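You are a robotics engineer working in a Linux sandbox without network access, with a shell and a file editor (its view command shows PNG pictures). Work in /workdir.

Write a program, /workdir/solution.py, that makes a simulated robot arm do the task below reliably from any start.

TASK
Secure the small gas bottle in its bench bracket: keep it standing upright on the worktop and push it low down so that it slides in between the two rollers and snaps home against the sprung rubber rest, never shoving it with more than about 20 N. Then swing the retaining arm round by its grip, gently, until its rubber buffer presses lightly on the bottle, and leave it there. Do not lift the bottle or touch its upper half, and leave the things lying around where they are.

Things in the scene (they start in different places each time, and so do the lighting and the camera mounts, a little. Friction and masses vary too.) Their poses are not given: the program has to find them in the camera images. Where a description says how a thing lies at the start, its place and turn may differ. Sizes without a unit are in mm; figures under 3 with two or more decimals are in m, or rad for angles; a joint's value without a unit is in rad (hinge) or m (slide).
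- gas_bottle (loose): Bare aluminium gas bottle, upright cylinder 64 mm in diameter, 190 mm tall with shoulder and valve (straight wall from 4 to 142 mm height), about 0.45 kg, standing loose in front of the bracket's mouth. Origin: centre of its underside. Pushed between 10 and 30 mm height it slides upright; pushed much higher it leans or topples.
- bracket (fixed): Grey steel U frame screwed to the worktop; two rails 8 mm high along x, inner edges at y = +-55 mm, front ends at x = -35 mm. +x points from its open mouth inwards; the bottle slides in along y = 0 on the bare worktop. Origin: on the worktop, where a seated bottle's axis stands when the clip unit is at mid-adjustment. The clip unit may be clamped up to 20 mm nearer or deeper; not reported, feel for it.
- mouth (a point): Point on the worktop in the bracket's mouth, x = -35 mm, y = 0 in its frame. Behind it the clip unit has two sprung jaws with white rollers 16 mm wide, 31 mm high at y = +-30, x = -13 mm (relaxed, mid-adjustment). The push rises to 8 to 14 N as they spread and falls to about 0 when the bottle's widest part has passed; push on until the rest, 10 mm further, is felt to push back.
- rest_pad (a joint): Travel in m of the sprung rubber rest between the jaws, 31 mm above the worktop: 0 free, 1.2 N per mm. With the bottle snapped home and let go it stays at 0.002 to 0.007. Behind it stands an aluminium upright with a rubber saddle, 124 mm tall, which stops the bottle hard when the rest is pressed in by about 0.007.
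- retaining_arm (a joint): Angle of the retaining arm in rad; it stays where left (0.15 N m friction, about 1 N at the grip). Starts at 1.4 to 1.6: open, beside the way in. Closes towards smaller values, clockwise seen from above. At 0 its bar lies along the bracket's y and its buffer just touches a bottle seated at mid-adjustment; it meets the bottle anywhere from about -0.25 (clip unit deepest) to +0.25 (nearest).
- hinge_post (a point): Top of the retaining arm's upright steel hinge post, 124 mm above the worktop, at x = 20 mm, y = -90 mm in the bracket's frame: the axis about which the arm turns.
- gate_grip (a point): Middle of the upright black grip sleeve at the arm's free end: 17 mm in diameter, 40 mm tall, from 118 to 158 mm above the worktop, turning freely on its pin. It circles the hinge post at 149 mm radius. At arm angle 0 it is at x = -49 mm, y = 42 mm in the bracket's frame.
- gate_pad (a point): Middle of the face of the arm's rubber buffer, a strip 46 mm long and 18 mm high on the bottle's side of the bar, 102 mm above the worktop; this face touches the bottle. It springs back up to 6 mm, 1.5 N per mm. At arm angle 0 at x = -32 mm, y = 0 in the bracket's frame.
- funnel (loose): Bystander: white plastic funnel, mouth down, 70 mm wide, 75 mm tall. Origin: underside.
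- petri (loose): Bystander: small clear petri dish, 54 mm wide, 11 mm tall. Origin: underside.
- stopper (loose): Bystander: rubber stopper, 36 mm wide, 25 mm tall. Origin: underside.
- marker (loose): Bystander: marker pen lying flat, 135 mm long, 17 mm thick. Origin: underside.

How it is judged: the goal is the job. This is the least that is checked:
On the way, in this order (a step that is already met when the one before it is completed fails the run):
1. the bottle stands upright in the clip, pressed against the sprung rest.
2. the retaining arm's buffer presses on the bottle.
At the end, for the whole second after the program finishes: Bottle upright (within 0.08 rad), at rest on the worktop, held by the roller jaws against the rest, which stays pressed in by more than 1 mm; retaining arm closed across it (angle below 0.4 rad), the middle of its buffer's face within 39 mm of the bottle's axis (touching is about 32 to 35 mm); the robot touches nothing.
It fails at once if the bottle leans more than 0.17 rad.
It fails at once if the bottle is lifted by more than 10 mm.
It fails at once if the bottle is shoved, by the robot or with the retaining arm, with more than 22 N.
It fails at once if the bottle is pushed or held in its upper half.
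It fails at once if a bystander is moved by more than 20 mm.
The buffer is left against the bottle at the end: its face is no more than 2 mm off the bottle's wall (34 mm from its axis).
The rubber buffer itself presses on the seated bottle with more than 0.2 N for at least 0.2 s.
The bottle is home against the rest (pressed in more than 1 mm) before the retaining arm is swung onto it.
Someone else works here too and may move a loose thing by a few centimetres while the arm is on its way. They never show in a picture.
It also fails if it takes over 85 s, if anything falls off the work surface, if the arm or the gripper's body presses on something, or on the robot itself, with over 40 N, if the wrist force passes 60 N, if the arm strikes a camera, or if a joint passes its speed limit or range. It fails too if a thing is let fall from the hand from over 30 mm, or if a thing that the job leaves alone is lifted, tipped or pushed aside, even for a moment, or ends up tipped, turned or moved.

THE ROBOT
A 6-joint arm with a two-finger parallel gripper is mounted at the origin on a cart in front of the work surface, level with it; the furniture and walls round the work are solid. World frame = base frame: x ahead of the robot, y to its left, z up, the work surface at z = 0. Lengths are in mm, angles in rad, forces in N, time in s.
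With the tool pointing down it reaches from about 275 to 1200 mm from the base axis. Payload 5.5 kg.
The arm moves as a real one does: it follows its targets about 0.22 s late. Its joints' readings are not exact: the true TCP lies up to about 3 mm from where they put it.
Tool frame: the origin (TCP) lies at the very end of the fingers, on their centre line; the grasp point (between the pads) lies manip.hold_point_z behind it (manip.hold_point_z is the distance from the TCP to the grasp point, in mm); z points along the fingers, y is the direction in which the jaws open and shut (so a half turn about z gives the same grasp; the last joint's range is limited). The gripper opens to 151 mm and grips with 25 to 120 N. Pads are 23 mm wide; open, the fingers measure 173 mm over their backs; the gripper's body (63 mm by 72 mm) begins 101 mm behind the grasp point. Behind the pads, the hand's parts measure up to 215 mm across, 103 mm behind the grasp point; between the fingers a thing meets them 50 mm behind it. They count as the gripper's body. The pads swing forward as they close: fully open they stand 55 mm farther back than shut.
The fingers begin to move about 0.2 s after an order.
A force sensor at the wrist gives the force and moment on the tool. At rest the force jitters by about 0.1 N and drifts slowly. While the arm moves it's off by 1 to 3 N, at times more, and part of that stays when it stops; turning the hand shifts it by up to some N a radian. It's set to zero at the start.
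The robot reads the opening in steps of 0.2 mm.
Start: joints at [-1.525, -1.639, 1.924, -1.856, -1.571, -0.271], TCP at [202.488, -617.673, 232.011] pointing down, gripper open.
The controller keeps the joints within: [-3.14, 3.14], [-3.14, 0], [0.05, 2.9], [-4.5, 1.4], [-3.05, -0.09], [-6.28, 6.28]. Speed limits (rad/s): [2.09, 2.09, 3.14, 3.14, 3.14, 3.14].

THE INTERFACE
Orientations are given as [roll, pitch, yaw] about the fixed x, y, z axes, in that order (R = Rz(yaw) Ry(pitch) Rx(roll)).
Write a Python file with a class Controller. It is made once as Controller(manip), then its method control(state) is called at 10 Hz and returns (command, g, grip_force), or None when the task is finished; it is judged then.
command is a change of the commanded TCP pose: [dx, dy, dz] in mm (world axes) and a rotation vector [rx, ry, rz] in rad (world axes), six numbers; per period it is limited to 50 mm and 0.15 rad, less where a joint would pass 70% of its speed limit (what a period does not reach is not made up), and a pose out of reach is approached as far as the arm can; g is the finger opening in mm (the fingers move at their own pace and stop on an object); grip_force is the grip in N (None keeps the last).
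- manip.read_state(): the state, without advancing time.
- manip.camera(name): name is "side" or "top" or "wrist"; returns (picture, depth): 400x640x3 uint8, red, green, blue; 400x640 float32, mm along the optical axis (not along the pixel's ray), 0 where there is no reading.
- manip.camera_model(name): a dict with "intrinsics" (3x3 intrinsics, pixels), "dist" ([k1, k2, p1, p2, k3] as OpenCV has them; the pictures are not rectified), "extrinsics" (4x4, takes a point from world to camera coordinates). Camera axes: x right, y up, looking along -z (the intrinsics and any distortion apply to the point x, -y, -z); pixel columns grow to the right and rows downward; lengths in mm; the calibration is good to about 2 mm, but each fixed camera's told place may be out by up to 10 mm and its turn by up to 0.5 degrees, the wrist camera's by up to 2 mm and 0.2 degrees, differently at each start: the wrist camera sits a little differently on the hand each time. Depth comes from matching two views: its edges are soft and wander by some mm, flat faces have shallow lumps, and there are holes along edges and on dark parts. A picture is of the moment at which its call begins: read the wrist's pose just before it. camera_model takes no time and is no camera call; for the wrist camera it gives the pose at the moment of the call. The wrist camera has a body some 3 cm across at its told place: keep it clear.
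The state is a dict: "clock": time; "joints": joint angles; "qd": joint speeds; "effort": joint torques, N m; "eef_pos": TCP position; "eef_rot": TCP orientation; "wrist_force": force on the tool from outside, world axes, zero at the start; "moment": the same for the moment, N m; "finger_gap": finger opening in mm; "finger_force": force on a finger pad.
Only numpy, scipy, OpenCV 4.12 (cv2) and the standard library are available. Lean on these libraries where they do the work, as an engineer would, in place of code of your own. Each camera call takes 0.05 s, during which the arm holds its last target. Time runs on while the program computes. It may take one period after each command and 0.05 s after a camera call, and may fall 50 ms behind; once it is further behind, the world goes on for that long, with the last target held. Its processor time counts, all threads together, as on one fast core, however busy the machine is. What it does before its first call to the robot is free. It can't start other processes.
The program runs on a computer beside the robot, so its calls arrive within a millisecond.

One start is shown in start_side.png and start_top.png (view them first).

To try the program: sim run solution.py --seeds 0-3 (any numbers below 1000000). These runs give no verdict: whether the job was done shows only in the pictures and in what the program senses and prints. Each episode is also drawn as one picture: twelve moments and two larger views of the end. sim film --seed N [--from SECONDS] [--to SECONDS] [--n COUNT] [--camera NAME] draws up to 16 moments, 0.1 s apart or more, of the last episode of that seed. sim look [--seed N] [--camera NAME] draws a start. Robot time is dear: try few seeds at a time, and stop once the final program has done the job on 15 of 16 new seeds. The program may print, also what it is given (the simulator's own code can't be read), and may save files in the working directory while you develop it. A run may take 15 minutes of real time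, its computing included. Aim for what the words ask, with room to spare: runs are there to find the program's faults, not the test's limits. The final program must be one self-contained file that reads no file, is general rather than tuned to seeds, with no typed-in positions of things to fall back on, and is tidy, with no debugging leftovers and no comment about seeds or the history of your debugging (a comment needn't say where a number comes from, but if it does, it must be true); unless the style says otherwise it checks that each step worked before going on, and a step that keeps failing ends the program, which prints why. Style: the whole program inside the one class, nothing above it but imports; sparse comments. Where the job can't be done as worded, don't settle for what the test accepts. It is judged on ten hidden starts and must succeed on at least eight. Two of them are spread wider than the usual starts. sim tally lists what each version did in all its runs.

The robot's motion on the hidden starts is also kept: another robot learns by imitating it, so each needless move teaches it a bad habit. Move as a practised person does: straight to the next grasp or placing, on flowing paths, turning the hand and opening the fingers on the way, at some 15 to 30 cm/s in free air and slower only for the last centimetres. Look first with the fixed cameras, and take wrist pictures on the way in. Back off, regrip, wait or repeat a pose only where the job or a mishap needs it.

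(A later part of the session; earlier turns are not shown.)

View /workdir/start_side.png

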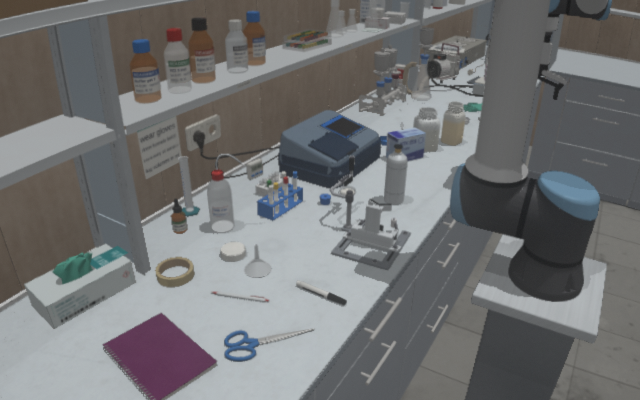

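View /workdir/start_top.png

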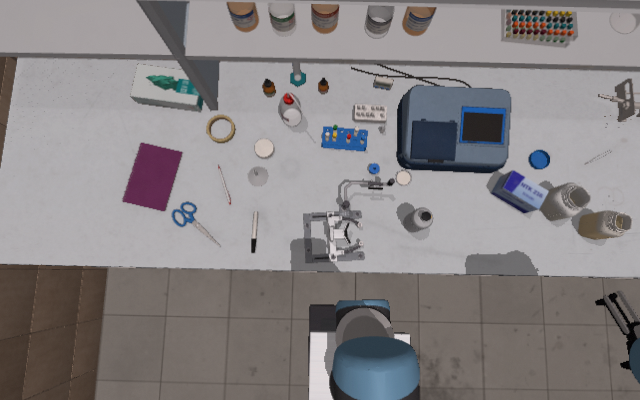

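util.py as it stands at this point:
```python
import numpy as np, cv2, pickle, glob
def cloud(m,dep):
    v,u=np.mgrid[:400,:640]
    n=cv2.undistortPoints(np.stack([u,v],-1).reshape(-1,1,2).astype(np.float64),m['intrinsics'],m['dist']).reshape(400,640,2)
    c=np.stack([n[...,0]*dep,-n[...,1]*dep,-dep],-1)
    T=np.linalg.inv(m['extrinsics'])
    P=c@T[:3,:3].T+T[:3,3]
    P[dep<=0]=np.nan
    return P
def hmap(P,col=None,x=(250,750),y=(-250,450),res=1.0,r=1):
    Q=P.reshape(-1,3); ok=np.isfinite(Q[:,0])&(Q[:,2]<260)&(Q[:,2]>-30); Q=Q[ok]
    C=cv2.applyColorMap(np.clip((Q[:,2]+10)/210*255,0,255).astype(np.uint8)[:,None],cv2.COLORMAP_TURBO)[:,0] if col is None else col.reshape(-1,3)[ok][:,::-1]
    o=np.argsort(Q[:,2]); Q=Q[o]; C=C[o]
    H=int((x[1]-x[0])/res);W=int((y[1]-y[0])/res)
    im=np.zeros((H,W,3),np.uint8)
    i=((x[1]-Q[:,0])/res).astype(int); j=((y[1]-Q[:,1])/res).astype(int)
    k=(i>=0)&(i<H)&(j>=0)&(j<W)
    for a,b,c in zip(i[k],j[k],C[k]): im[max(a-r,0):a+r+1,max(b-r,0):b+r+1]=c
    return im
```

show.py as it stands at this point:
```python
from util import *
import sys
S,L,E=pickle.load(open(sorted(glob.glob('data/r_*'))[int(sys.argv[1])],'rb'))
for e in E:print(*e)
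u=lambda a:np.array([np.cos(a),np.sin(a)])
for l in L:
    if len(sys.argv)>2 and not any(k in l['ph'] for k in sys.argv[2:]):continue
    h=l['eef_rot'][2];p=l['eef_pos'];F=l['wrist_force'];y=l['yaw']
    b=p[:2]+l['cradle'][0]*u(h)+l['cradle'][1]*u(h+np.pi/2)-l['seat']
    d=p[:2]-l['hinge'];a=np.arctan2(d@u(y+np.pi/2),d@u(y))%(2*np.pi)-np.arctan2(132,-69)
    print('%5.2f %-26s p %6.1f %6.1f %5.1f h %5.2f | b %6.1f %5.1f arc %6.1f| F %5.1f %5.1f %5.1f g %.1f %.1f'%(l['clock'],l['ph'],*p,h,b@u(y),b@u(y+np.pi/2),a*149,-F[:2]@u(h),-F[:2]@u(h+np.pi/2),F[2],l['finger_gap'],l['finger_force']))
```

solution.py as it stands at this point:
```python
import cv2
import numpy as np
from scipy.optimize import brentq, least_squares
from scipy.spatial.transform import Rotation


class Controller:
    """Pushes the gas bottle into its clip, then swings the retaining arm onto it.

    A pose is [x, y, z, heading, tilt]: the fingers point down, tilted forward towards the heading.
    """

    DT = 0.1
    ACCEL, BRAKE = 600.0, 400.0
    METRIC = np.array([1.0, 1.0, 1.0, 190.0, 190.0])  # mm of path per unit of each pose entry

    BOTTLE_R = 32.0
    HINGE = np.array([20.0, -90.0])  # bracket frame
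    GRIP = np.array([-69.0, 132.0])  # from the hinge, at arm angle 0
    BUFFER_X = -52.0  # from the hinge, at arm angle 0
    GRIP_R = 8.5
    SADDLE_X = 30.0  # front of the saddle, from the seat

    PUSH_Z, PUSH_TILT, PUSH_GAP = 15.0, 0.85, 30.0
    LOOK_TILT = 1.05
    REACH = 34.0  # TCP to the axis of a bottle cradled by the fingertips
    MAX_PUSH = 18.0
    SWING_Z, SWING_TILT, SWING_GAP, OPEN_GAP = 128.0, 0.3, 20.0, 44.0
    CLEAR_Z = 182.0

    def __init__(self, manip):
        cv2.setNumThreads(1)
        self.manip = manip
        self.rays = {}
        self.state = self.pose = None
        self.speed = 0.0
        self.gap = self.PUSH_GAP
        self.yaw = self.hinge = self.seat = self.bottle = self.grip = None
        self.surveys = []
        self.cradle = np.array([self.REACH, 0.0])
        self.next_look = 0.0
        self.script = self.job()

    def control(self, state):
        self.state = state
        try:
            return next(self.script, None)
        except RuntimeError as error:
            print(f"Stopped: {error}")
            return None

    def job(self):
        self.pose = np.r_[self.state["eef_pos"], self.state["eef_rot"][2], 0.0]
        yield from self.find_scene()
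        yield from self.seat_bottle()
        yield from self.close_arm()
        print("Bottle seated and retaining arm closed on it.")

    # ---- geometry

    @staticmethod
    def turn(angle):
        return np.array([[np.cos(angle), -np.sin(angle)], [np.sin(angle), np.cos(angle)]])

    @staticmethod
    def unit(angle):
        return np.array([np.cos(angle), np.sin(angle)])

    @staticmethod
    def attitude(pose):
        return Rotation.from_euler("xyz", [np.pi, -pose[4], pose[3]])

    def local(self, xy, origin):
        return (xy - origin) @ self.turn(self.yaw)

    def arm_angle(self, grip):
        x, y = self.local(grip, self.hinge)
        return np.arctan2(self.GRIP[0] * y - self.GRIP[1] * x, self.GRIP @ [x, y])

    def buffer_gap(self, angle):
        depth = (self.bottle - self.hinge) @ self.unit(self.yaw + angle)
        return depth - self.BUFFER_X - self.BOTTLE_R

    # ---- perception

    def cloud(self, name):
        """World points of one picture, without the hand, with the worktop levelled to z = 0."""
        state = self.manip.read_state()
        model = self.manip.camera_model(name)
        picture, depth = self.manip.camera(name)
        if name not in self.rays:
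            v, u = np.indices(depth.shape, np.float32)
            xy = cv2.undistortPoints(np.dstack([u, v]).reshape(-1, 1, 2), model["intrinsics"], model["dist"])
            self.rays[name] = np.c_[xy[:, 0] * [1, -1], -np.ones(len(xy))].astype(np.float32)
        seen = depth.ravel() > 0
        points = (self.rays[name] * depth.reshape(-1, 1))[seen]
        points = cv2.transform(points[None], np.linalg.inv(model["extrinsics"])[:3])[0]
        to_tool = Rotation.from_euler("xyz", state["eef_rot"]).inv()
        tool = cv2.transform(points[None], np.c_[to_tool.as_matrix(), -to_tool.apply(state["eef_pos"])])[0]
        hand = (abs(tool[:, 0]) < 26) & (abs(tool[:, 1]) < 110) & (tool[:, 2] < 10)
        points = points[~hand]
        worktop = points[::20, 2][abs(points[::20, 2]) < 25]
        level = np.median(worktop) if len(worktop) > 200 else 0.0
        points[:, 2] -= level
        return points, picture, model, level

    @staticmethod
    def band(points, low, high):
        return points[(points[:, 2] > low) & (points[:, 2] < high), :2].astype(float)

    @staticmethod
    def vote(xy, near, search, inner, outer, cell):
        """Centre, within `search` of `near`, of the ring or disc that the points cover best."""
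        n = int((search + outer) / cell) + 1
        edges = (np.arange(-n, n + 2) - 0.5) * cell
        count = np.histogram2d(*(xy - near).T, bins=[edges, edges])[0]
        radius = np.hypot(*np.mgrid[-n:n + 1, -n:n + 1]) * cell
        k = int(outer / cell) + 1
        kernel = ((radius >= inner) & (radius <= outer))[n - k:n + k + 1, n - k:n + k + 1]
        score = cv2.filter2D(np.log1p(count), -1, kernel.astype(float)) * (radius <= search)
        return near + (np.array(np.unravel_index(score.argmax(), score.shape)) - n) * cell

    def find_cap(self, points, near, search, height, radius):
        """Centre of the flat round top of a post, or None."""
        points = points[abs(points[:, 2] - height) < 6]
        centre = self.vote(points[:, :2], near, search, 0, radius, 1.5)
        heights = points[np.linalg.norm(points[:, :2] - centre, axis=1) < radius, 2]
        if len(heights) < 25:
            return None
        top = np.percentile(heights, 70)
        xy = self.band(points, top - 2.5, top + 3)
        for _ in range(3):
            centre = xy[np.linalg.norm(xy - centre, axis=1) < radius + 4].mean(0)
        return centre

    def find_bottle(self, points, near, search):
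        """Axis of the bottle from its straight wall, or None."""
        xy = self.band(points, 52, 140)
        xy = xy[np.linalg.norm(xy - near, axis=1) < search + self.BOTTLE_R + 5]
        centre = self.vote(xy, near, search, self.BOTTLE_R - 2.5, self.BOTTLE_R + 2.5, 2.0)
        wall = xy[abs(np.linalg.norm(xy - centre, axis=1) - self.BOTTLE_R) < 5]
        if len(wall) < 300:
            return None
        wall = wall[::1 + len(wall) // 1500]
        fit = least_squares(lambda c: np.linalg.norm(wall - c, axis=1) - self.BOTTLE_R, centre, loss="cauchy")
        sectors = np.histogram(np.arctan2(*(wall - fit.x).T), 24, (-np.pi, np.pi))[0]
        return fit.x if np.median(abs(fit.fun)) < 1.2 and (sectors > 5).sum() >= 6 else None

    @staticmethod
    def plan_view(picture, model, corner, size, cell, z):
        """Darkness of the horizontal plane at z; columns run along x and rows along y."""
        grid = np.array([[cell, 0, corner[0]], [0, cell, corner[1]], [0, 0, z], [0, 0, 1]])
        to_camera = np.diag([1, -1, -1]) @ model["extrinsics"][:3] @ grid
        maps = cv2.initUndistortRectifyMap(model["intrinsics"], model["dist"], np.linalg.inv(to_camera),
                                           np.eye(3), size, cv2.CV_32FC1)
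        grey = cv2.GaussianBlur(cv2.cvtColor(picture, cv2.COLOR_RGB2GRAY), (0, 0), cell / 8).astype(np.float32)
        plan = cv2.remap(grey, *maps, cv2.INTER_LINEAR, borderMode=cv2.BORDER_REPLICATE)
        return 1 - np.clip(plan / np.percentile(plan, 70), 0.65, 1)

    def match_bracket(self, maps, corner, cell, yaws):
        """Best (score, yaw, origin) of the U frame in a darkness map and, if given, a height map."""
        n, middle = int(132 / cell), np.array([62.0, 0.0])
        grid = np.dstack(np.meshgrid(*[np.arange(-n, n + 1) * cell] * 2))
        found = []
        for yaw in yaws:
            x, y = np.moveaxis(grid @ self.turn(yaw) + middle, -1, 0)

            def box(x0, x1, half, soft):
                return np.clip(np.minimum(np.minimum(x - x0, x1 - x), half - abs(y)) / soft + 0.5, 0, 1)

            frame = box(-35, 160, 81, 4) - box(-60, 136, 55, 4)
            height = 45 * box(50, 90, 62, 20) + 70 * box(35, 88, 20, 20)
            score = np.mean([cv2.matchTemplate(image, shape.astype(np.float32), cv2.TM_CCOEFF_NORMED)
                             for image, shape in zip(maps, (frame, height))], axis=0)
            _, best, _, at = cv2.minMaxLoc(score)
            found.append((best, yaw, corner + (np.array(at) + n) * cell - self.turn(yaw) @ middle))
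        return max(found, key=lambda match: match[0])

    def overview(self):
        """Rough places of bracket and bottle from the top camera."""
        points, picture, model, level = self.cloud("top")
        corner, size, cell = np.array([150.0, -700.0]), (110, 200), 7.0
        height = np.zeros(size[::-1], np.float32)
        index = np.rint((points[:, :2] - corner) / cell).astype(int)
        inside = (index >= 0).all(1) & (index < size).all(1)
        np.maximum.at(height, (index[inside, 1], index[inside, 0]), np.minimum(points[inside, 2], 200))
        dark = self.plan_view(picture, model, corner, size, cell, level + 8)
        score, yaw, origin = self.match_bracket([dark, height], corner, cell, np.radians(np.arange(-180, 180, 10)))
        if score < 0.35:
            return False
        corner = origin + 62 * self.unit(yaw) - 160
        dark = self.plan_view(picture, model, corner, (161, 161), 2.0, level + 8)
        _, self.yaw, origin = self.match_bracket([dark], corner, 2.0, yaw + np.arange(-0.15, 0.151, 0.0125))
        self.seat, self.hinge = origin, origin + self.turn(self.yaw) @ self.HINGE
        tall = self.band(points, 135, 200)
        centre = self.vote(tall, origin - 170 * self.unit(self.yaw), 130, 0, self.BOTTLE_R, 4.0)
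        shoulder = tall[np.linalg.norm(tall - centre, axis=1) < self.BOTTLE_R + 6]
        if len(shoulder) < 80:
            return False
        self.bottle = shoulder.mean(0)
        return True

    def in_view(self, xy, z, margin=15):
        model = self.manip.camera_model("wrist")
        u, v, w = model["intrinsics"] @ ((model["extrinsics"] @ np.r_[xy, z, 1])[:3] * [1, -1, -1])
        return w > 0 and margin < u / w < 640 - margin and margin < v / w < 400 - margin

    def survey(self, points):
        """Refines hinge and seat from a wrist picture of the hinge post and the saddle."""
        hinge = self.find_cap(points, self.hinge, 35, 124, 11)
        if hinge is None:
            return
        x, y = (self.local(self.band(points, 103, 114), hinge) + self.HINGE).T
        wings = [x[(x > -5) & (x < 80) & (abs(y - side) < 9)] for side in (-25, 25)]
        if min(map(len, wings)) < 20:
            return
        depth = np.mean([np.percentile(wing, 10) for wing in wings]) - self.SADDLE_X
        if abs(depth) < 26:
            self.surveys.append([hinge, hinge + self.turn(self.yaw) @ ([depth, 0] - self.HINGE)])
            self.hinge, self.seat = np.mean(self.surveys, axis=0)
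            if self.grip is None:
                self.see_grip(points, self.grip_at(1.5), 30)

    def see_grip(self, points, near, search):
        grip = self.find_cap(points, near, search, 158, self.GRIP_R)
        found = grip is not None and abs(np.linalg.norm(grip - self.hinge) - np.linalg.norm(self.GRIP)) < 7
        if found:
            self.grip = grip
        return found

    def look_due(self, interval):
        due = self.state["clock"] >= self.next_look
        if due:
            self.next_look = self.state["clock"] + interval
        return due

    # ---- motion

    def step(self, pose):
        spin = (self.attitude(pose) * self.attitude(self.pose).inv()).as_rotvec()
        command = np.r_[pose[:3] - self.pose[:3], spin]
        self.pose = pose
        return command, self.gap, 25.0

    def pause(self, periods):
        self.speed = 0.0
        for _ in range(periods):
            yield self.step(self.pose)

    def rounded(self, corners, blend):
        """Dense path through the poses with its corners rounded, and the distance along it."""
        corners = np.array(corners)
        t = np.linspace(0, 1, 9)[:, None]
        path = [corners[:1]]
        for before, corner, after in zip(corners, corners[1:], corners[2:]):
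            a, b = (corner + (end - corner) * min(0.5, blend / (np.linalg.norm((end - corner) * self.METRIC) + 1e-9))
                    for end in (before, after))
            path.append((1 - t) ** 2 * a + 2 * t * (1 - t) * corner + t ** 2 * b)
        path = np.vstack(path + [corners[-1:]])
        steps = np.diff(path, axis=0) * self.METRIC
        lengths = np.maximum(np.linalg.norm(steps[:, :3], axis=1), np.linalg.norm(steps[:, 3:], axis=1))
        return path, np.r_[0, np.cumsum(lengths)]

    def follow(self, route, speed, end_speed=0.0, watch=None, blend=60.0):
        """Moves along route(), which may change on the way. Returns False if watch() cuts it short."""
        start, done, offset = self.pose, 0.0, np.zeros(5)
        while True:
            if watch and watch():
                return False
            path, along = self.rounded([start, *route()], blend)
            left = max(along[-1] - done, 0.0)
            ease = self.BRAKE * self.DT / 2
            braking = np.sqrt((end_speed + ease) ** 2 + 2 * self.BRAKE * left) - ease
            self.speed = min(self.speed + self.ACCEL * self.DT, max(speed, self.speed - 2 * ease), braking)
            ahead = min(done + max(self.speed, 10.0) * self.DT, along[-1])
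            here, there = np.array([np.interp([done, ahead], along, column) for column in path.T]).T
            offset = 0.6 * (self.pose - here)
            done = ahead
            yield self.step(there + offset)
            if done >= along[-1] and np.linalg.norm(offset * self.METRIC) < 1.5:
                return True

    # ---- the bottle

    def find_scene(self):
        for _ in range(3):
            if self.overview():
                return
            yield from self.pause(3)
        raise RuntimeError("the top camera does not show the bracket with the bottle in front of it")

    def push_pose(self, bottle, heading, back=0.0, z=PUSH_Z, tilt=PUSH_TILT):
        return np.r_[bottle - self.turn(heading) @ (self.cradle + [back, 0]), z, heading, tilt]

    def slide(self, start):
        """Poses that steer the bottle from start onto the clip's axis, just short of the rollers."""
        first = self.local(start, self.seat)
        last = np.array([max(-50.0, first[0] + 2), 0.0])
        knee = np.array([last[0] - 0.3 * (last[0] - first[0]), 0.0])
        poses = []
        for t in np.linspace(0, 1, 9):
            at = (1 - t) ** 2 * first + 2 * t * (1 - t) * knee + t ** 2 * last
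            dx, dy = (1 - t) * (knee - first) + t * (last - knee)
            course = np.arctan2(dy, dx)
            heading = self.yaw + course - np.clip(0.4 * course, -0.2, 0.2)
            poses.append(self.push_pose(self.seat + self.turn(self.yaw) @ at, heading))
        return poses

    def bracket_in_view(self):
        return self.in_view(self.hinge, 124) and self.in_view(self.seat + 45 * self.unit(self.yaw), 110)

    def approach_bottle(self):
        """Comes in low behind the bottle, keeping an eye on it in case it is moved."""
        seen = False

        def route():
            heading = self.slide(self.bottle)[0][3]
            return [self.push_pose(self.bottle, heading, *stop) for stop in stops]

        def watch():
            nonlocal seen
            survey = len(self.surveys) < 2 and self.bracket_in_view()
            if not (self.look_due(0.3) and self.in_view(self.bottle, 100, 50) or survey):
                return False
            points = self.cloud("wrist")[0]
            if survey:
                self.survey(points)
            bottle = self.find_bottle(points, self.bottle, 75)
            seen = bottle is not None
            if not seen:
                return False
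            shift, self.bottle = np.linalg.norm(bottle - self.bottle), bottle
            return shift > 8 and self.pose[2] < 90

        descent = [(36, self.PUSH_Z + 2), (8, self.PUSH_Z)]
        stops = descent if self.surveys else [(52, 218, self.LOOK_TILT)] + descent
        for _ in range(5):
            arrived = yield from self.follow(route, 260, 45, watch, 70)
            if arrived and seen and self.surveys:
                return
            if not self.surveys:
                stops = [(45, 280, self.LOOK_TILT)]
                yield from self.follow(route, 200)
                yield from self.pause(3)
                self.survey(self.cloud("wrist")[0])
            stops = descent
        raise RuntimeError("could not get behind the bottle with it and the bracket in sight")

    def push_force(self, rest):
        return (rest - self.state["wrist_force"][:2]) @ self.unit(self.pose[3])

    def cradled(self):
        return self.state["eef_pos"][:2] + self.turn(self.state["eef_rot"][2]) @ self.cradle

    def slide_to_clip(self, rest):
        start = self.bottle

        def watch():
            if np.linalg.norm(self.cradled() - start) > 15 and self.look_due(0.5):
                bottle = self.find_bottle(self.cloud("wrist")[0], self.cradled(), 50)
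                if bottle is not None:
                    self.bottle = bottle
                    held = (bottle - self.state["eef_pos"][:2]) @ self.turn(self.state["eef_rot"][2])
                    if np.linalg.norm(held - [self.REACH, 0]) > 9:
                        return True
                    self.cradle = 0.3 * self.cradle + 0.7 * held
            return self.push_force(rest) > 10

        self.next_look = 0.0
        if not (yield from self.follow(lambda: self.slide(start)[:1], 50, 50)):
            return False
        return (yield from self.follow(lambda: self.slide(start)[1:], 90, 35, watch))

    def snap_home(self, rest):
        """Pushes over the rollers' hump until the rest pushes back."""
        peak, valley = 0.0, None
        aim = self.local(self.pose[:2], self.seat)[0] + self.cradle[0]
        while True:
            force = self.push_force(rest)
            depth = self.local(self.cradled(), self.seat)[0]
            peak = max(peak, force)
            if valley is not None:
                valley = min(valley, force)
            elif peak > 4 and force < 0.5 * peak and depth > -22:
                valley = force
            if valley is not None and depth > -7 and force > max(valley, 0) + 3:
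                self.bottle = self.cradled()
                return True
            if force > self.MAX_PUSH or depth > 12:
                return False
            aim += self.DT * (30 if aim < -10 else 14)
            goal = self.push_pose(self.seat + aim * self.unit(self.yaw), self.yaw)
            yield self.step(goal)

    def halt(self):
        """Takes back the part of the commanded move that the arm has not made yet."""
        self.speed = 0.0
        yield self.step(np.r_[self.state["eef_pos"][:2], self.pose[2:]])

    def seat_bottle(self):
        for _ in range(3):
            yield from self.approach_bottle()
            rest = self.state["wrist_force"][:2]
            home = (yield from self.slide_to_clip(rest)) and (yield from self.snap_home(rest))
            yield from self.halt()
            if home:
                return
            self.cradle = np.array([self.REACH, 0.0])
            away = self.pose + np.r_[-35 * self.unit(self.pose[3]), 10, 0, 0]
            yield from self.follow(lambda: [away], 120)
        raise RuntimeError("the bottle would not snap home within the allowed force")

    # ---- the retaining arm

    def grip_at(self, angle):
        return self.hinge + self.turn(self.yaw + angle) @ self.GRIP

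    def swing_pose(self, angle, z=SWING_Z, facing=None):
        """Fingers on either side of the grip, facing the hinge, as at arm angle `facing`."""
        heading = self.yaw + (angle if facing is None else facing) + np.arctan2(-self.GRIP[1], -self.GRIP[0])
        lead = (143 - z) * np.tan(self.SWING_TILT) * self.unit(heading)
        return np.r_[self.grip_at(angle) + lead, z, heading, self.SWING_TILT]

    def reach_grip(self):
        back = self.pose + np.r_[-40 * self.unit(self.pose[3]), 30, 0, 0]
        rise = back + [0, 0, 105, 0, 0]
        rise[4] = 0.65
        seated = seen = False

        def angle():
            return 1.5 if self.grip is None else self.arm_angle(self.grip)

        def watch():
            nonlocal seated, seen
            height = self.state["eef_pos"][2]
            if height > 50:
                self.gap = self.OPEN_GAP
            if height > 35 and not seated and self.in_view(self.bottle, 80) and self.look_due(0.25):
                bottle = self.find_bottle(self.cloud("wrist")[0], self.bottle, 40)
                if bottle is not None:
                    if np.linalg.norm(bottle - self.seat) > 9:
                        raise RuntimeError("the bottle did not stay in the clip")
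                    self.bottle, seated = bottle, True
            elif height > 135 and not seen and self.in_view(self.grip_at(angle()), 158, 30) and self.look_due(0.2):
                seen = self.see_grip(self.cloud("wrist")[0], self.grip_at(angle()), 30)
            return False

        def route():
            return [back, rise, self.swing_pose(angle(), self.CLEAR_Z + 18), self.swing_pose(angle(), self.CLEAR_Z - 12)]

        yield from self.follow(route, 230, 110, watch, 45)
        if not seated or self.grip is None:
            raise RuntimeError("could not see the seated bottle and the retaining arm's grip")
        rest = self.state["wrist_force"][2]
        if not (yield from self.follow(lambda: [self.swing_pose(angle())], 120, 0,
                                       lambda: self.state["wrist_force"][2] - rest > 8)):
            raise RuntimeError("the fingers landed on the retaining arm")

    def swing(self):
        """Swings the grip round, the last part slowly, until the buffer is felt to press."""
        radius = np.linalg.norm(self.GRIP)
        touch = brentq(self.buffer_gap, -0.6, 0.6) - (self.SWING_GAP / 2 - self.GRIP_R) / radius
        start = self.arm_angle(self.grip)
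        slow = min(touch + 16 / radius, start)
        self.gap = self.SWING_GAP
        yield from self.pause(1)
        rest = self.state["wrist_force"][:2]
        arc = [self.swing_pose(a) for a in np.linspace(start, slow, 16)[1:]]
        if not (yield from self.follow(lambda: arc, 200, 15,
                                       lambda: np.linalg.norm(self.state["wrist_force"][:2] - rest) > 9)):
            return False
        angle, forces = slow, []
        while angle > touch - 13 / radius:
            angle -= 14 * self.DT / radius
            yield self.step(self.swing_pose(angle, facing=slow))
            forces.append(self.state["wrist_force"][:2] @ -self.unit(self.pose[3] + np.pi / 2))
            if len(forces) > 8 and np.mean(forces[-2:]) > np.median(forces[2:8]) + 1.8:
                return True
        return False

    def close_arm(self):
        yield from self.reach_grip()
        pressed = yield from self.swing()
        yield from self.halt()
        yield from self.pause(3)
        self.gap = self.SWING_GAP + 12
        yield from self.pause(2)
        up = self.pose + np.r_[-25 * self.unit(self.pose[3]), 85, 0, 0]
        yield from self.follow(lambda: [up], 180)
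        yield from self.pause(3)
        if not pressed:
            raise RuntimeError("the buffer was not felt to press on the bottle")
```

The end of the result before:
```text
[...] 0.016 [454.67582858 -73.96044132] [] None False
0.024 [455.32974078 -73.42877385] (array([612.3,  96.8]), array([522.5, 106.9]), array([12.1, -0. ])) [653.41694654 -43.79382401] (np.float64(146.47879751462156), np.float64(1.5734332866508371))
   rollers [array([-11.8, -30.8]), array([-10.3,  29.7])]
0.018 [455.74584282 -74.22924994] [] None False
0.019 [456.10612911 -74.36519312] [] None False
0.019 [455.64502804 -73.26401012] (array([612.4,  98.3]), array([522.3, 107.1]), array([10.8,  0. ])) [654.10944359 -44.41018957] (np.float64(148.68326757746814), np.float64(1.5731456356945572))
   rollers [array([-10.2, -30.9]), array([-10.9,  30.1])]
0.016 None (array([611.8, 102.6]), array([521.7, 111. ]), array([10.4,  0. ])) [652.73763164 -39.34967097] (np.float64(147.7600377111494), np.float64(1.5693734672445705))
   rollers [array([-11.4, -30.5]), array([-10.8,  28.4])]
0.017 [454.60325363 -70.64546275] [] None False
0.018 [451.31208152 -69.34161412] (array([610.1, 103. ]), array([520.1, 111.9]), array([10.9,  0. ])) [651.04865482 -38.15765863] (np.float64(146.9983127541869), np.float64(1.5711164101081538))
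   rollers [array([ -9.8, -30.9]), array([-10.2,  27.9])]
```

```bash
cd /workdir; python3 -c "
from util import *
S,L=pickle.load(open(sorted(glob.glob('data/s_*'))[-1],'rb'))
for n,st,m,im,dep in S[4:]:
  P=cloud(m,dep).reshape(-1,3);C=np.linalg.inv(m['extrinsics'])[:3,3];Q=P[(abs(P[:,2])<6)&(P[:,0]>380)]
  w=np.linalg.lstsq(np.c_[Q[:,:2]-C[:2],np.ones(len(Q))],Q[:,2],rcond=None)[0]
  k=(abs(P[:,2]-124)<5)&(np.hypot(P[:,0]-612,P[:,1]-100)<9)
  print(C.round(),np.median(Q[:,2]).round(2),w.round(4),np.median(P[k,2]) if k.any() else '')
"; sed -i 's/SADDLE_X = 30.0/SADDLE_X = 28.5/' solution.py; cat solution.py tail.py > dev.py; sim run dev.py --seeds 0; python3 show.py -1 | awk '!/approach/'
```

```text
[ 320. -511.  456.] 2.1 [0.0018 0.0081 0.4919] 
[ 380. -375.  458.] 0.69 [-0.001   0.008   0.4332] 
[ 426. -265.  457.] 0.49 [-0.0039  0.0068  0.4651] 
[ 452. -202.  456.] 0.62 [-0.0054  0.0046  0.7711] 124.1419299663199
[ 452. -242.  351.] 0.0 [-0.005   0.0052  0.1134] 
[ 452. -222.  271.] -0.46 [-0.0048  0.0057 -0.2911] 
[ 452. -242.  461.] 0.54 [-0.0051  0.0047  0.61  ] 124.52778162529677
[557.  76. 452.] 0.64 [-0.0052  0.0038  1.3572] 124.24931157798932
[585.  74. 423.] 0.48 [-0.0031  0.0025  1.0294] 124.23011731317632
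[588. 116. 438.] 0.28 [-0.004   0.0058  1.0589] 124.30370389510483
seed 0: ran (17.71 s, 0.06 s of it while the program computed)
  peaks (forces smoothed over 0.04 s; joint_speed as a share of its limit): {'wrist_N': 11.72, 'joint_speed': 0.53}
  printed:
    Bottle seated and retaining arm closed on it.
seed 0 drawn, picture: /workdir/pics/film_17_0.png
1 run
1.61 bottle [454.68, -75.15] [155.07, 265.56] 221.4
1.96 bottle [453.6, -74.73] [178.29, 141.68] 220.5
2.31 cap124 [610.12, 95.31]
2.31 cap158 [649.61, -44.95]
2.31 survey [[610.12, 95.31], [520.72, 107.29]]
2.31 bottle [454.82, -74.67] [143.93, 44.44] 218.67
2.46 cap124 [611.84, 96.63]
2.46 survey [[611.84, 96.63], [522.19, 107.37]]
2.46 bottle [454.35, -74.08] [118.39, 19.57] 210.38
2.61 bottle [454.68, -74.32] [99.44, 7.27] 193.94
2.96 bottle [454.96, -74.49] [80.82, 0.75] 132.32
3.31 bottle [455.1, -75.01] [71.75, 0.23] 58.97
4.26 bottle [463.76, -62.01] [32.37, -1.12] 15.03
4.81 bottle [482.84, -21.77] [32.34, -1.23] 15.0
5.36 bottle [500.06, 19.69] [32.29, -1.24] 15.01
9.11 bottle [523.46, 114.15] [56.65, -0.92] 40.86
9.66 cap158 [652.85, -41.57]
 3.66 slide_to_clip/follow       p  436.1 -123.0  19.6 h  1.19 | b -209.2  31.9 arc   91.6| F   0.7  -0.5  -1.2 g 30.0 0.0
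 3.76 slide_to_clip/follow       p  438.1 -118.1  17.0 h  1.19 | b -204.0  31.0 arc   90.8| F   0.8  -0.1  -0.5 g 30.0 0.0
 3.86 slide_to_clip/follow       p  439.8 -114.1  15.9 h  1.19 | b -199.8  30.2 arc   90.1| F   1.0  -0.2  -0.5 g 30.0 0.0
 3.96 slide_to_clip/follow       p  441.4 -110.4  15.4 h  1.19 | b -195.8  29.3 arc   89.5| F   1.2  -0.6  -0.6 g 30.0 0.0
 4.06 slide_to_clip/follow       p  443.9 -105.4  15.2 h  1.20 | b -190.5  28.0 arc   88.8| F   3.6  -0.4   0.1 g 30.0 1.4
 4.16 slide_to_clip/follow       p  447.2  -99.1  15.1 h  1.20 | b -183.5  26.0 arc   87.9| F   3.1   0.2  -0.3 g 30.0 0.4
 4.26 slide_to_clip/follow       p  451.0  -91.8  15.0 h  1.20 | b -176.9  23.2 arc   86.9| F   2.9  -0.1   0.5 g 30.0 0.6
 4.41 slide_to_clip/follow       p  456.5  -81.2  15.0 h  1.21 | b -165.3  20.2 arc   85.1| F   2.1  -1.0   0.3 g 30.0 0.6
 4.51 slide_to_clip/follow       p  459.7  -74.7  15.0 h  1.21 | b -158.4  18.4 arc   84.0| F   2.6  -0.2   0.0 g 30.0 0.6
 4.61 slide_to_clip/follow       p  463.2  -67.5  15.0 h  1.21 | b -150.5  16.5 arc   82.5| F   2.3  -0.4   0.4 g 30.0 0.6
 4.71 slide_to_clip/follow       p  466.9  -59.7  15.0 h  1.22 | b -142.2  14.6 arc   80.8| F   3.0  -0.4   0.6 g 30.0 0.6
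 4.81 slide_to_clip/follow       p  470.7  -51.8  15.0 h  1.22 | b -134.0  12.4 arc   78.9| F   3.0  -0.4   0.2 g 30.0 0.6
 4.96 slide_to_clip/follow       p  475.9  -40.7  15.0 h  1.23 | b -122.1   9.8 arc   75.8| F   2.4  -0.4   0.5 g 30.0 0.6
 5.06 slide_to_clip/follow       p  479.0  -34.0  15.0 h  1.24 | b -114.9   8.2 arc   73.9| F   3.1  -0.3  -0.0 g 30.0 0.7
 5.16 slide_to_clip/follow       p  482.3  -26.7  15.0 h  1.25 | b -107.0   6.7 arc   71.4| F   3.3  -1.0  -0.6 g 30.0 0.6
 5.26 slide_to_clip/follow       p  485.7  -18.8  15.0 h  1.26 | b  -98.6   5.2 arc   68.5| F   2.9  -0.1   0.5 g 30.0 0.6
 5.36 slide_to_clip/follow       p  489.2  -10.8  15.0 h  1.27 | b  -90.1   3.6 arc   65.2| F   2.4  -0.5   0.5 g 30.0 0.6
 5.51 slide_to_clip/follow       p  493.9    0.5  15.0 h  1.29 | b  -78.0   1.9 arc   59.9| F   2.9  -0.6   0.4 g 30.0 0.6
 5.61 slide_to_clip/follow       p  496.7    7.3  15.0 h  1.30 | b  -70.7   1.1 arc   56.2| F   2.3  -0.6   0.2 g 30.0 0.6
 5.71 snap_home                  p  499.5   14.6  15.1 h  1.32 | b  -62.9   0.4 arc   51.9| F   2.5   0.3   0.3 g 30.0 0.5
 5.81 snap_home                  p  501.8   20.6  15.1 h  1.34 | b  -56.6  -0.0 arc   48.0| F   1.9   0.2  -0.1 g 30.0 0.5
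 5.91 snap_home                  p  503.3   25.0  15.0 h  1.36 | b  -51.9  -0.2 arc   44.8| F   2.3   0.1  -0.1 g 30.0 0.5
 6.01 snap_home                  p  504.3   28.7  15.0 h  1.36 | b  -48.2  -0.3 arc   41.8| F   1.9  -0.2  -0.0 g 30.0 0.6
 6.11 snap_home                  p  505.0   31.9  15.0 h  1.36 | b  -44.8  -0.3 arc   39.0| F   2.1  -0.3  -0.1 g 30.0 0.6
 6.21 snap_home                  p  505.7   35.0  15.0 h  1.36 | b  -41.7  -0.3 arc   36.2| F   2.6  -0.5  -0.0 g 30.0 0.6
 6.31 snap_home                  p  506.3   38.0  15.0 h  1.36 | b  -38.6  -0.3 arc   33.4| F   2.6  -0.7  -0.2 g 30.0 0.6
 6.41 snap_home                  p  506.9   40.9  15.0 h  1.37 | b  -35.6  -0.3 arc   30.4| F   2.5  -0.3  -0.1 g 30.0 0.7
 6.51 snap_home                  p  507.8   43.5  15.1 h  1.37 | b  -32.9  -0.6 arc   28.0| F   7.6   1.5  -0.9 g 30.0 3.2
 6.61 snap_home                  p  508.4   46.2  15.1 h  1.37 | b  -30.1  -0.7 arc   25.3| F   7.9   0.2  -0.5 g 30.0 3.3
 6.71 snap_home                  p  509.0   49.2  15.1 h  1.37 | b  -27.1  -0.7 arc   22.1| F   7.8   1.2  -0.4 g 30.0 3.4
 6.81 snap_home                  p  509.7   52.1  15.1 h  1.37 | b  -24.2  -0.8 arc   18.9| F   9.5   1.0  -0.6 g 30.0 3.9
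 6.91 snap_home                  p  510.3   54.9  15.1 h  1.37 | b  -21.3  -0.8 arc   15.7| F  10.2   0.6  -0.1 g 30.0 4.5
 7.01 snap_home                  p  510.8   58.0  15.1 h  1.37 | b  -18.1  -0.7 arc   11.9| F   6.1  -0.0  -0.3 g 30.0 2.3
 7.11 snap_home                  p  511.2   61.3  15.1 h  1.37 | b  -14.8  -0.5 arc    7.7| F   2.2   0.5  -0.3 g 30.0 0.9
 7.21 snap_home                  p  511.8   64.3  15.1 h  1.37 | b  -11.7  -0.4 arc    4.0| F   2.3   0.7  -0.4 g 30.0 0.9
 7.31 snap_home                  p  512.3   66.7  15.1 h  1.37 | b   -9.3  -0.4 arc    0.9| F   2.4   1.1  -0.5 g 30.0 0.9
 7.41 snap_home                  p  512.6   68.6  15.1 h  1.37 | b   -7.4  -0.4 arc   -1.5| F   2.3   0.8  -0.4 g 30.0 0.9
 7.51 snap_home                  p  512.9   70.2  15.1 h  1.37 | b   -5.7  -0.4 arc   -3.7| F   1.1  -0.4  -0.5 g 30.0 0.1
 7.61 snap_home                  p  513.1   71.8  15.0 h  1.37 | b   -4.1  -0.2 arc   -6.0| F   0.9  -0.3  -0.6 g 30.0 0.0
 7.71 snap_home                  p  513.4   73.2  15.0 h  1.37 | b   -2.7  -0.2 arc   -8.0| F   0.8  -0.4  -0.5 g 30.0 0.0
 7.81 snap_home                  p  513.6   74.6  15.0 h  1.37 | b   -1.3  -0.2 arc   -9.9| F   0.8  -0.2  -0.6 g 30.0 0.0
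 7.91 snap_home                  p  513.9   76.0  15.0 h  1.37 | b    0.2  -0.2 arc  -11.8| F   0.7  -0.4  -0.2 g 30.0 0.0
 8.01 snap_home                  p  514.2   77.4  15.0 h  1.37 | b    1.6  -0.2 arc  -13.8| F   1.2  -0.4  -0.5 g 30.0 0.0
 8.11 snap_home                  p  514.5   78.8  15.0 h  1.37 | b    3.0  -0.2 arc  -15.8| F   1.0  -0.3  -0.3 g 30.0 0.0
 8.21 snap_home                  p  514.7   80.1  15.0 h  1.37 | b    4.4  -0.2 arc  -17.7| F   1.0  -0.7  -0.2 g 30.0 0.0
 8.31 snap_home                  p  515.0   81.5  15.0 h  1.37 | b    5.8  -0.2 arc  -19.7| F   1.2  -0.5  -0.3 g 30.0 0.0
 8.41 snap_home                  p  515.3   82.8  15.0 h  1.37 | b    7.1  -0.2 arc  -21.7| F   3.5  -0.4  -0.3 g 30.0 0.9
 8.51 halt                       p  515.6   84.0  15.0 h  1.37 | b    8.4  -0.3 arc  -23.5| F   5.9  -0.8  -0.2 g 30.0 2.1
 8.61 reach_grip/follow          p  516.1   84.7  15.0 h  1.37 | b    9.1  -0.6 arc  -24.5| F  13.4  -1.5   0.5 g 30.0 5.2
 8.71 reach_grip/follow          p  515.9   84.3  15.1 h  1.37 | b    8.7  -0.5 arc  -23.9| F   7.6  -0.8  -1.6 g 30.0 2.8
 8.81 reach_grip/follow          p  515.3   82.5  16.5 h  1.36 | b    6.8  -0.3 arc  -21.2| F   0.1  -0.4  -1.3 g 30.0 0.0
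 8.91 reach_grip/follow          p  514.1   77.3  20.4 h  1.36 | b    1.4  -0.2 arc  -13.6| F   0.7  -0.4  -1.1 g 30.0 0.0
 9.01 reach_grip/follow          p  512.5   68.6  28.0 h  1.36 | b   -7.4  -0.4 arc   -1.6| F   1.1  -0.3  -1.3 g 30.0 0.0
 9.11 reach_grip/follow          p  510.9   58.9  40.9 h  1.36 | b  -17.2  -0.7 arc   10.8| F   2.2  -1.0  -1.8 g 30.0 0.0
 9.26 reach_grip/follow          p  509.5   49.1  65.8 h  1.37 | b  -27.1  -1.2 arc   22.4| F   1.8  -0.1  -0.8 g 30.0 0.0
 9.36 reach_grip/follow          p  508.8   46.3  82.8 h  1.37 | b  -29.9  -1.1 arc   25.4| F   0.9  -0.6  -1.1 g 30.0 0.0
 9.46 reach_grip/follow          p  509.5   44.2 102.3 h  1.37 | b  -31.9  -2.1 arc   28.2| F   1.5  -1.4  -0.1 g 30.0 0.0
 9.56 reach_grip/follow          p  513.3   40.5 122.1 h  1.38 | b  -34.7  -6.1 arc   34.9| F   0.8  -1.2  -0.1 g 43.2 0.0
 9.66 reach_grip/follow          p  521.8   33.5 139.2 h  1.41 | b  -39.9 -14.8 arc   49.0| F   1.2  -0.6   1.1 g 44.0 0.0
 9.81 reach_grip/follow          p  540.1   19.7 156.5 h  1.47 | b  -49.9 -33.5 arc   80.5| F   1.1  -1.0   0.1 g 44.0 0.0
 9.91 reach_grip/follow          p  553.1   10.3 163.5 h  1.52 | b  -56.7 -46.7 arc  103.4| F   0.2  -1.5  -1.0 g 44.0 0.0
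10.01 reach_grip/follow          p  568.6   -0.8 169.9 h  1.57 | b  -64.7 -62.6 arc  130.6| F   0.0  -1.5  -1.4 g 44.0 0.0
10.11 reach_grip/follow          p  585.7  -12.9 176.0 h  1.62 | b  -73.4 -79.9 arc  158.0| F   1.6  -0.1  -0.7 g 44.0 0.0
10.21 reach_grip/follow          p  603.5  -25.3 181.9 h  1.68 | b  -82.6 -97.9 arc  182.8| F   0.3  -1.4  -0.3 g 44.0 0.0
10.31 reach_grip/follow          p  621.6  -37.8 187.0 h  1.74 | b  -91.8 -116.3 arc  203.8| F   2.1  -0.5   0.7 g 44.0 0.0
10.41 reach_grip/follow          p  638.2  -48.2 188.1 h  1.80 | b  -99.3 -133.0 arc  219.9| F   1.4  -0.0   1.9 g 44.0 0.0
10.51 reach_grip/follow          p  648.6  -52.9 182.8 h  1.83 | b -102.3 -143.1 arc  228.9| F   2.0   0.4   0.3 g 44.0 0.0
10.61 reach_grip/follow          p  653.2  -53.9 176.2 h  1.85 | b -102.7 -147.3 arc  232.9| F   1.9  -0.1   0.2 g 44.0 0.0
10.71 reach_grip/follow          p  655.0  -53.1 168.5 h  1.86 | b -101.6 -148.7 arc  234.8| F   1.8  -0.4   0.9 g 44.0 0.0
10.81 reach_grip/follow          p  655.2  -50.9 158.9 h  1.86 | b  -99.4 -148.4 arc  235.6| F   1.8  -1.1   0.1 g 44.0 0.0
10.91 reach_grip/follow          p  654.7  -48.1 148.7 h  1.86 | b  -96.8 -147.3 arc  235.9| F   1.7  -0.1  -0.5 g 44.0 0.0
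11.01 swing/pause                p  654.0  -45.6 139.9 h  1.86 | b  -94.5 -146.0 arc  236.0| F   1.1  -0.7  -0.7 g 44.0 0.0
11.11 swing/follow               p  653.4  -43.8 133.8 h  1.86 | b  -92.9 -145.1 arc  235.9| F   1.3  -0.8  -1.0 g 44.0 0.0
11.21 swing/follow               p  653.0  -42.9 130.6 h  1.86 | b  -92.1 -144.5 arc  235.8| F   0.6  -0.3  -0.8 g 44.0 0.0
11.31 swing/follow               p  651.2  -42.9 129.1 h  1.85 | b  -92.3 -143.2 arc  234.0| F   1.4   0.1  -0.2 g 29.8 0.0
11.41 swing/follow               p  646.5  -43.9 128.6 h  1.81 | b  -93.7 -139.8 arc  229.1| F   2.0   1.9   0.2 g 20.2 0.6
11.51 swing/follow               p  637.9  -45.6 128.6 h  1.75 | b  -96.3 -133.5 arc  220.0| F   1.4   1.7  -0.1 g 20.0 0.6
11.61 swing/follow               p  626.1  -47.1 128.6 h  1.67 | b  -99.3 -124.8 arc  207.7| F   1.9   0.7   0.8 g 20.0 0.6
11.71 swing/follow               p  612.3  -47.6 128.8 h  1.58 | b -102.0 -114.4 arc  193.4| F   2.0   0.7   0.5 g 20.0 0.6
11.81 swing/follow               p  597.8  -46.9 128.9 h  1.47 | b -103.7 -103.3 arc  178.3| F   2.1   0.4   0.2 g 20.0 0.6
11.91 swing/follow               p  583.1  -44.6 129.0 h  1.37 | b -104.4 -91.8 arc  162.9| F   1.6   1.7   0.3 g 20.0 0.6
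12.01 swing/follow               p  568.6  -40.8 129.1 h  1.27 | b -103.8 -80.2 arc  147.3| F   2.2   1.0  -1.0 g 20.0 0.6
12.11 swing/follow               p  554.6  -35.5 129.2 h  1.16 | b -102.1 -68.7 arc  131.7| F   1.8   1.3  -0.1 g 20.0 0.6
12.21 swing/follow               p  541.2  -28.8 129.3 h  1.06 | b  -99.1 -57.5 arc  116.0| F   2.3   1.7   1.0 g 20.0 0.6
12.31 swing/follow               p  528.6  -20.6 129.3 h  0.95 | b  -94.9 -46.6 arc  100.3| F   1.5   1.5   1.2 g 20.0 0.6
12.41 swing/follow               p  516.9  -11.2 129.2 h  0.85 | b  -89.6 -36.2 arc   84.6| F   1.5   0.2   0.9 g 20.0 0.6
12.51 swing/follow               p  506.2   -0.6 129.1 h  0.74 | b  -83.3 -26.5 arc   68.9| F   1.0  -0.0   0.5 g 20.0 0.6
12.61 swing/follow               p  496.7   11.1 128.8 h  0.64 | b  -76.0 -17.4 arc   53.1| F   1.2   0.1   1.2 g 20.0 0.6
12.71 swing/follow               p  488.5   23.6 128.5 h  0.53 | b  -67.9  -9.2 arc   37.4| F   2.2   1.9   1.4 g 20.0 0.6
12.81 swing/follow               p  481.7   36.4 128.2 h  0.43 | b  -59.3  -1.9 arc   22.3| F   1.6   0.5   1.1 g 20.0 0.6
12.91 swing/follow               p  476.6   48.2 128.1 h  0.34 | b  -51.2   3.8 arc    8.8| F   1.1   1.0   0.6 g 20.0 0.6
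13.01 swing/follow               p  473.0   58.3 127.9 h  0.27 | b  -44.2   8.3 arc   -2.3| F   1.1   1.6   1.0 g 20.0 0.6
13.11 swing                      p  470.7   65.9 127.9 h  0.21 | b  -38.9  11.4 arc  -10.6| F   0.8   0.0   0.4 g 20.0 0.5
13.21 swing                      p  469.4   70.6 127.9 h  0.18 | b  -35.6  13.2 arc  -15.6| F   0.7   1.1  -0.1 g 20.0 0.5
13.31 swing                      p  468.6   73.4 127.9 h  0.16 | b  -33.5  14.3 arc  -18.6| F   0.8   1.2  -0.8 g 20.0 0.5
13.41 swing                      p  468.2   75.3 127.9 h  0.15 | b  -31.9  15.0 arc  -20.7| F   0.8   1.1  -0.9 g 20.0 0.5
13.51 swing                      p  467.9   77.0 127.9 h  0.15 | b  -30.5  15.6 arc  -22.4| F   0.9   1.0  -1.0 g 20.0 0.5
13.61 swing                      p  467.7   78.4 127.9 h  0.15 | b  -29.2  16.1 arc  -23.9| F   0.8   1.3  -1.1 g 20.0 0.5
13.71 swing                      p  467.5   79.9 127.9 h  0.14 | b  -27.8  16.6 arc  -25.4| F   0.9   1.4  -1.1 g 20.0 0.5
13.81 swing                      p  467.4   81.3 127.9 h  0.14 | b  -26.5  17.0 arc  -26.8| F   1.0   1.4  -0.9 g 20.0 0.5
13.91 swing                      p  467.2   82.7 127.9 h  0.14 | b  -25.2  17.4 arc  -28.3| F   1.0   1.4  -0.9 g 20.0 0.5
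14.01 swing                      p  467.1   84.1 127.9 h  0.14 | b  -23.8  17.8 arc  -29.7| F   1.0   1.3  -0.8 g 20.0 0.5
14.11 swing                      p  467.0   85.5 127.9 h  0.14 | b  -22.5  18.2 arc  -31.2| F   0.8   1.2  -0.8 g 20.0 0.5
14.21 swing                      p  466.9   86.9 127.9 h  0.14 | b  -21.1  18.6 arc  -32.6| F   0.7   1.4  -1.0 g 20.0 0.5
14.31 swing                      p  466.8   88.3 127.9 h  0.14 | b  -19.8  18.9 arc  -34.1| F   0.9   1.2  -1.0 g 20.0 0.5
14.41 swing                      p  466.7   89.6 127.9 h  0.14 | b  -18.4  19.3 arc  -35.5| F   0.7   2.0  -1.2 g 20.0 0.7
14.51 swing                      p  466.7   91.0 127.9 h  0.14 | b  -17.1  19.6 arc  -36.9| F   0.8   2.5  -1.0 g 20.0 1.1
14.61 swing                      p  466.7   92.3 127.9 h  0.14 | b  -15.8  19.9 arc  -38.3| F   0.8   3.4  -1.4 g 20.0 1.4
14.71 halt                       p  466.6   93.7 127.9 h  0.14 | b  -14.5  20.2 arc  -39.7| F   0.9   3.8  -1.7 g 20.0 1.7
14.81 pause                      p  466.6   94.8 127.9 h  0.14 | b  -13.3  20.4 arc  -40.9| F   0.6   4.2  -1.7 g 20.0 2.2
14.91 pause                      p  466.6   94.7 127.9 h  0.14 | b  -13.4  20.4 arc  -40.8| F   0.9   2.6  -1.5 g 20.0 1.1
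15.01 pause                      p  466.6   94.2 127.9 h  0.14 | b  -14.0  20.3 arc  -40.2| F   0.9   2.1  -1.4 g 20.0 0.9
15.11 pause                      p  466.6   93.9 127.9 h  0.14 | b  -14.3  20.3 arc  -39.9| F   0.8   1.7  -1.2 g 20.0 0.7
15.21 pause                      p  466.6   93.7 127.9 h  0.14 | b  -14.5  20.2 arc  -39.7| F   0.9   1.7  -1.2 g 20.0 0.7
15.31 follow                     p  466.6   93.6 127.9 h  0.14 | b  -14.5  20.2 arc  -39.6| F   0.9   1.6  -1.1 g 20.0 0.6
15.41 follow                     p  466.5   93.7 128.1 h  0.14 | b  -14.5  20.3 arc  -39.7| F   0.7   0.5  -0.4 g 31.7 0.0
15.51 follow                     p  465.8   93.6 130.4 h  0.14 | b  -14.7  21.0 arc  -39.6| F   0.6   0.4  -1.0 g 32.1 0.0
15.61 follow                     p  464.0   93.3 136.5 h  0.14 | b  -15.4  22.7 arc  -39.3| F   0.0   0.4  -1.1 g 32.1 0.0
15.71 follow                     p  461.0   92.7 147.5 h  0.14 | b  -16.5  25.5 arc  -38.8| F   0.0   0.4  -0.2 g 32.1 0.0
15.81 follow                     p  457.2   92.0 161.9 h  0.14 | b  -18.0  29.1 arc  -38.2| F   0.7   0.2  -0.0 g 32.1 0.0
15.91 follow                     p  453.1   91.3 176.8 h  0.14 | b  -19.5  32.9 arc  -37.6| F   0.2  -0.2  -0.5 g 32.1 0.0
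16.01 follow                     p  449.3   90.7 189.9 h  0.14 | b  -20.8  36.5 arc  -37.2| F   1.3   0.1   1.0 g 32.1 0.0
16.11 pause                      p  446.2   90.3 200.1 h  0.14 | b  -21.8  39.5 arc  -36.9| F   0.9   0.3   0.8 g 32.1 0.0
16.21 pause                      p  444.2   90.1 206.8 h  0.14 | b  -22.4  41.5 arc  -36.8| F   0.9   0.7   0.1 g 32.1 0.0
16.31 pause                      p  443.0   90.0 210.3 h  0.14 | b  -22.8  42.6 arc  -36.8| F   1.0   0.6   0.1 g 32.1 0.0
16.41                            p  442.4   90.0 211.9 h  0.14 | b  -22.9  43.2 arc  -36.7| F   1.1   0.4  -0.0 g 32.1 0.0
```

View /workdir/pics/film_17_0.png

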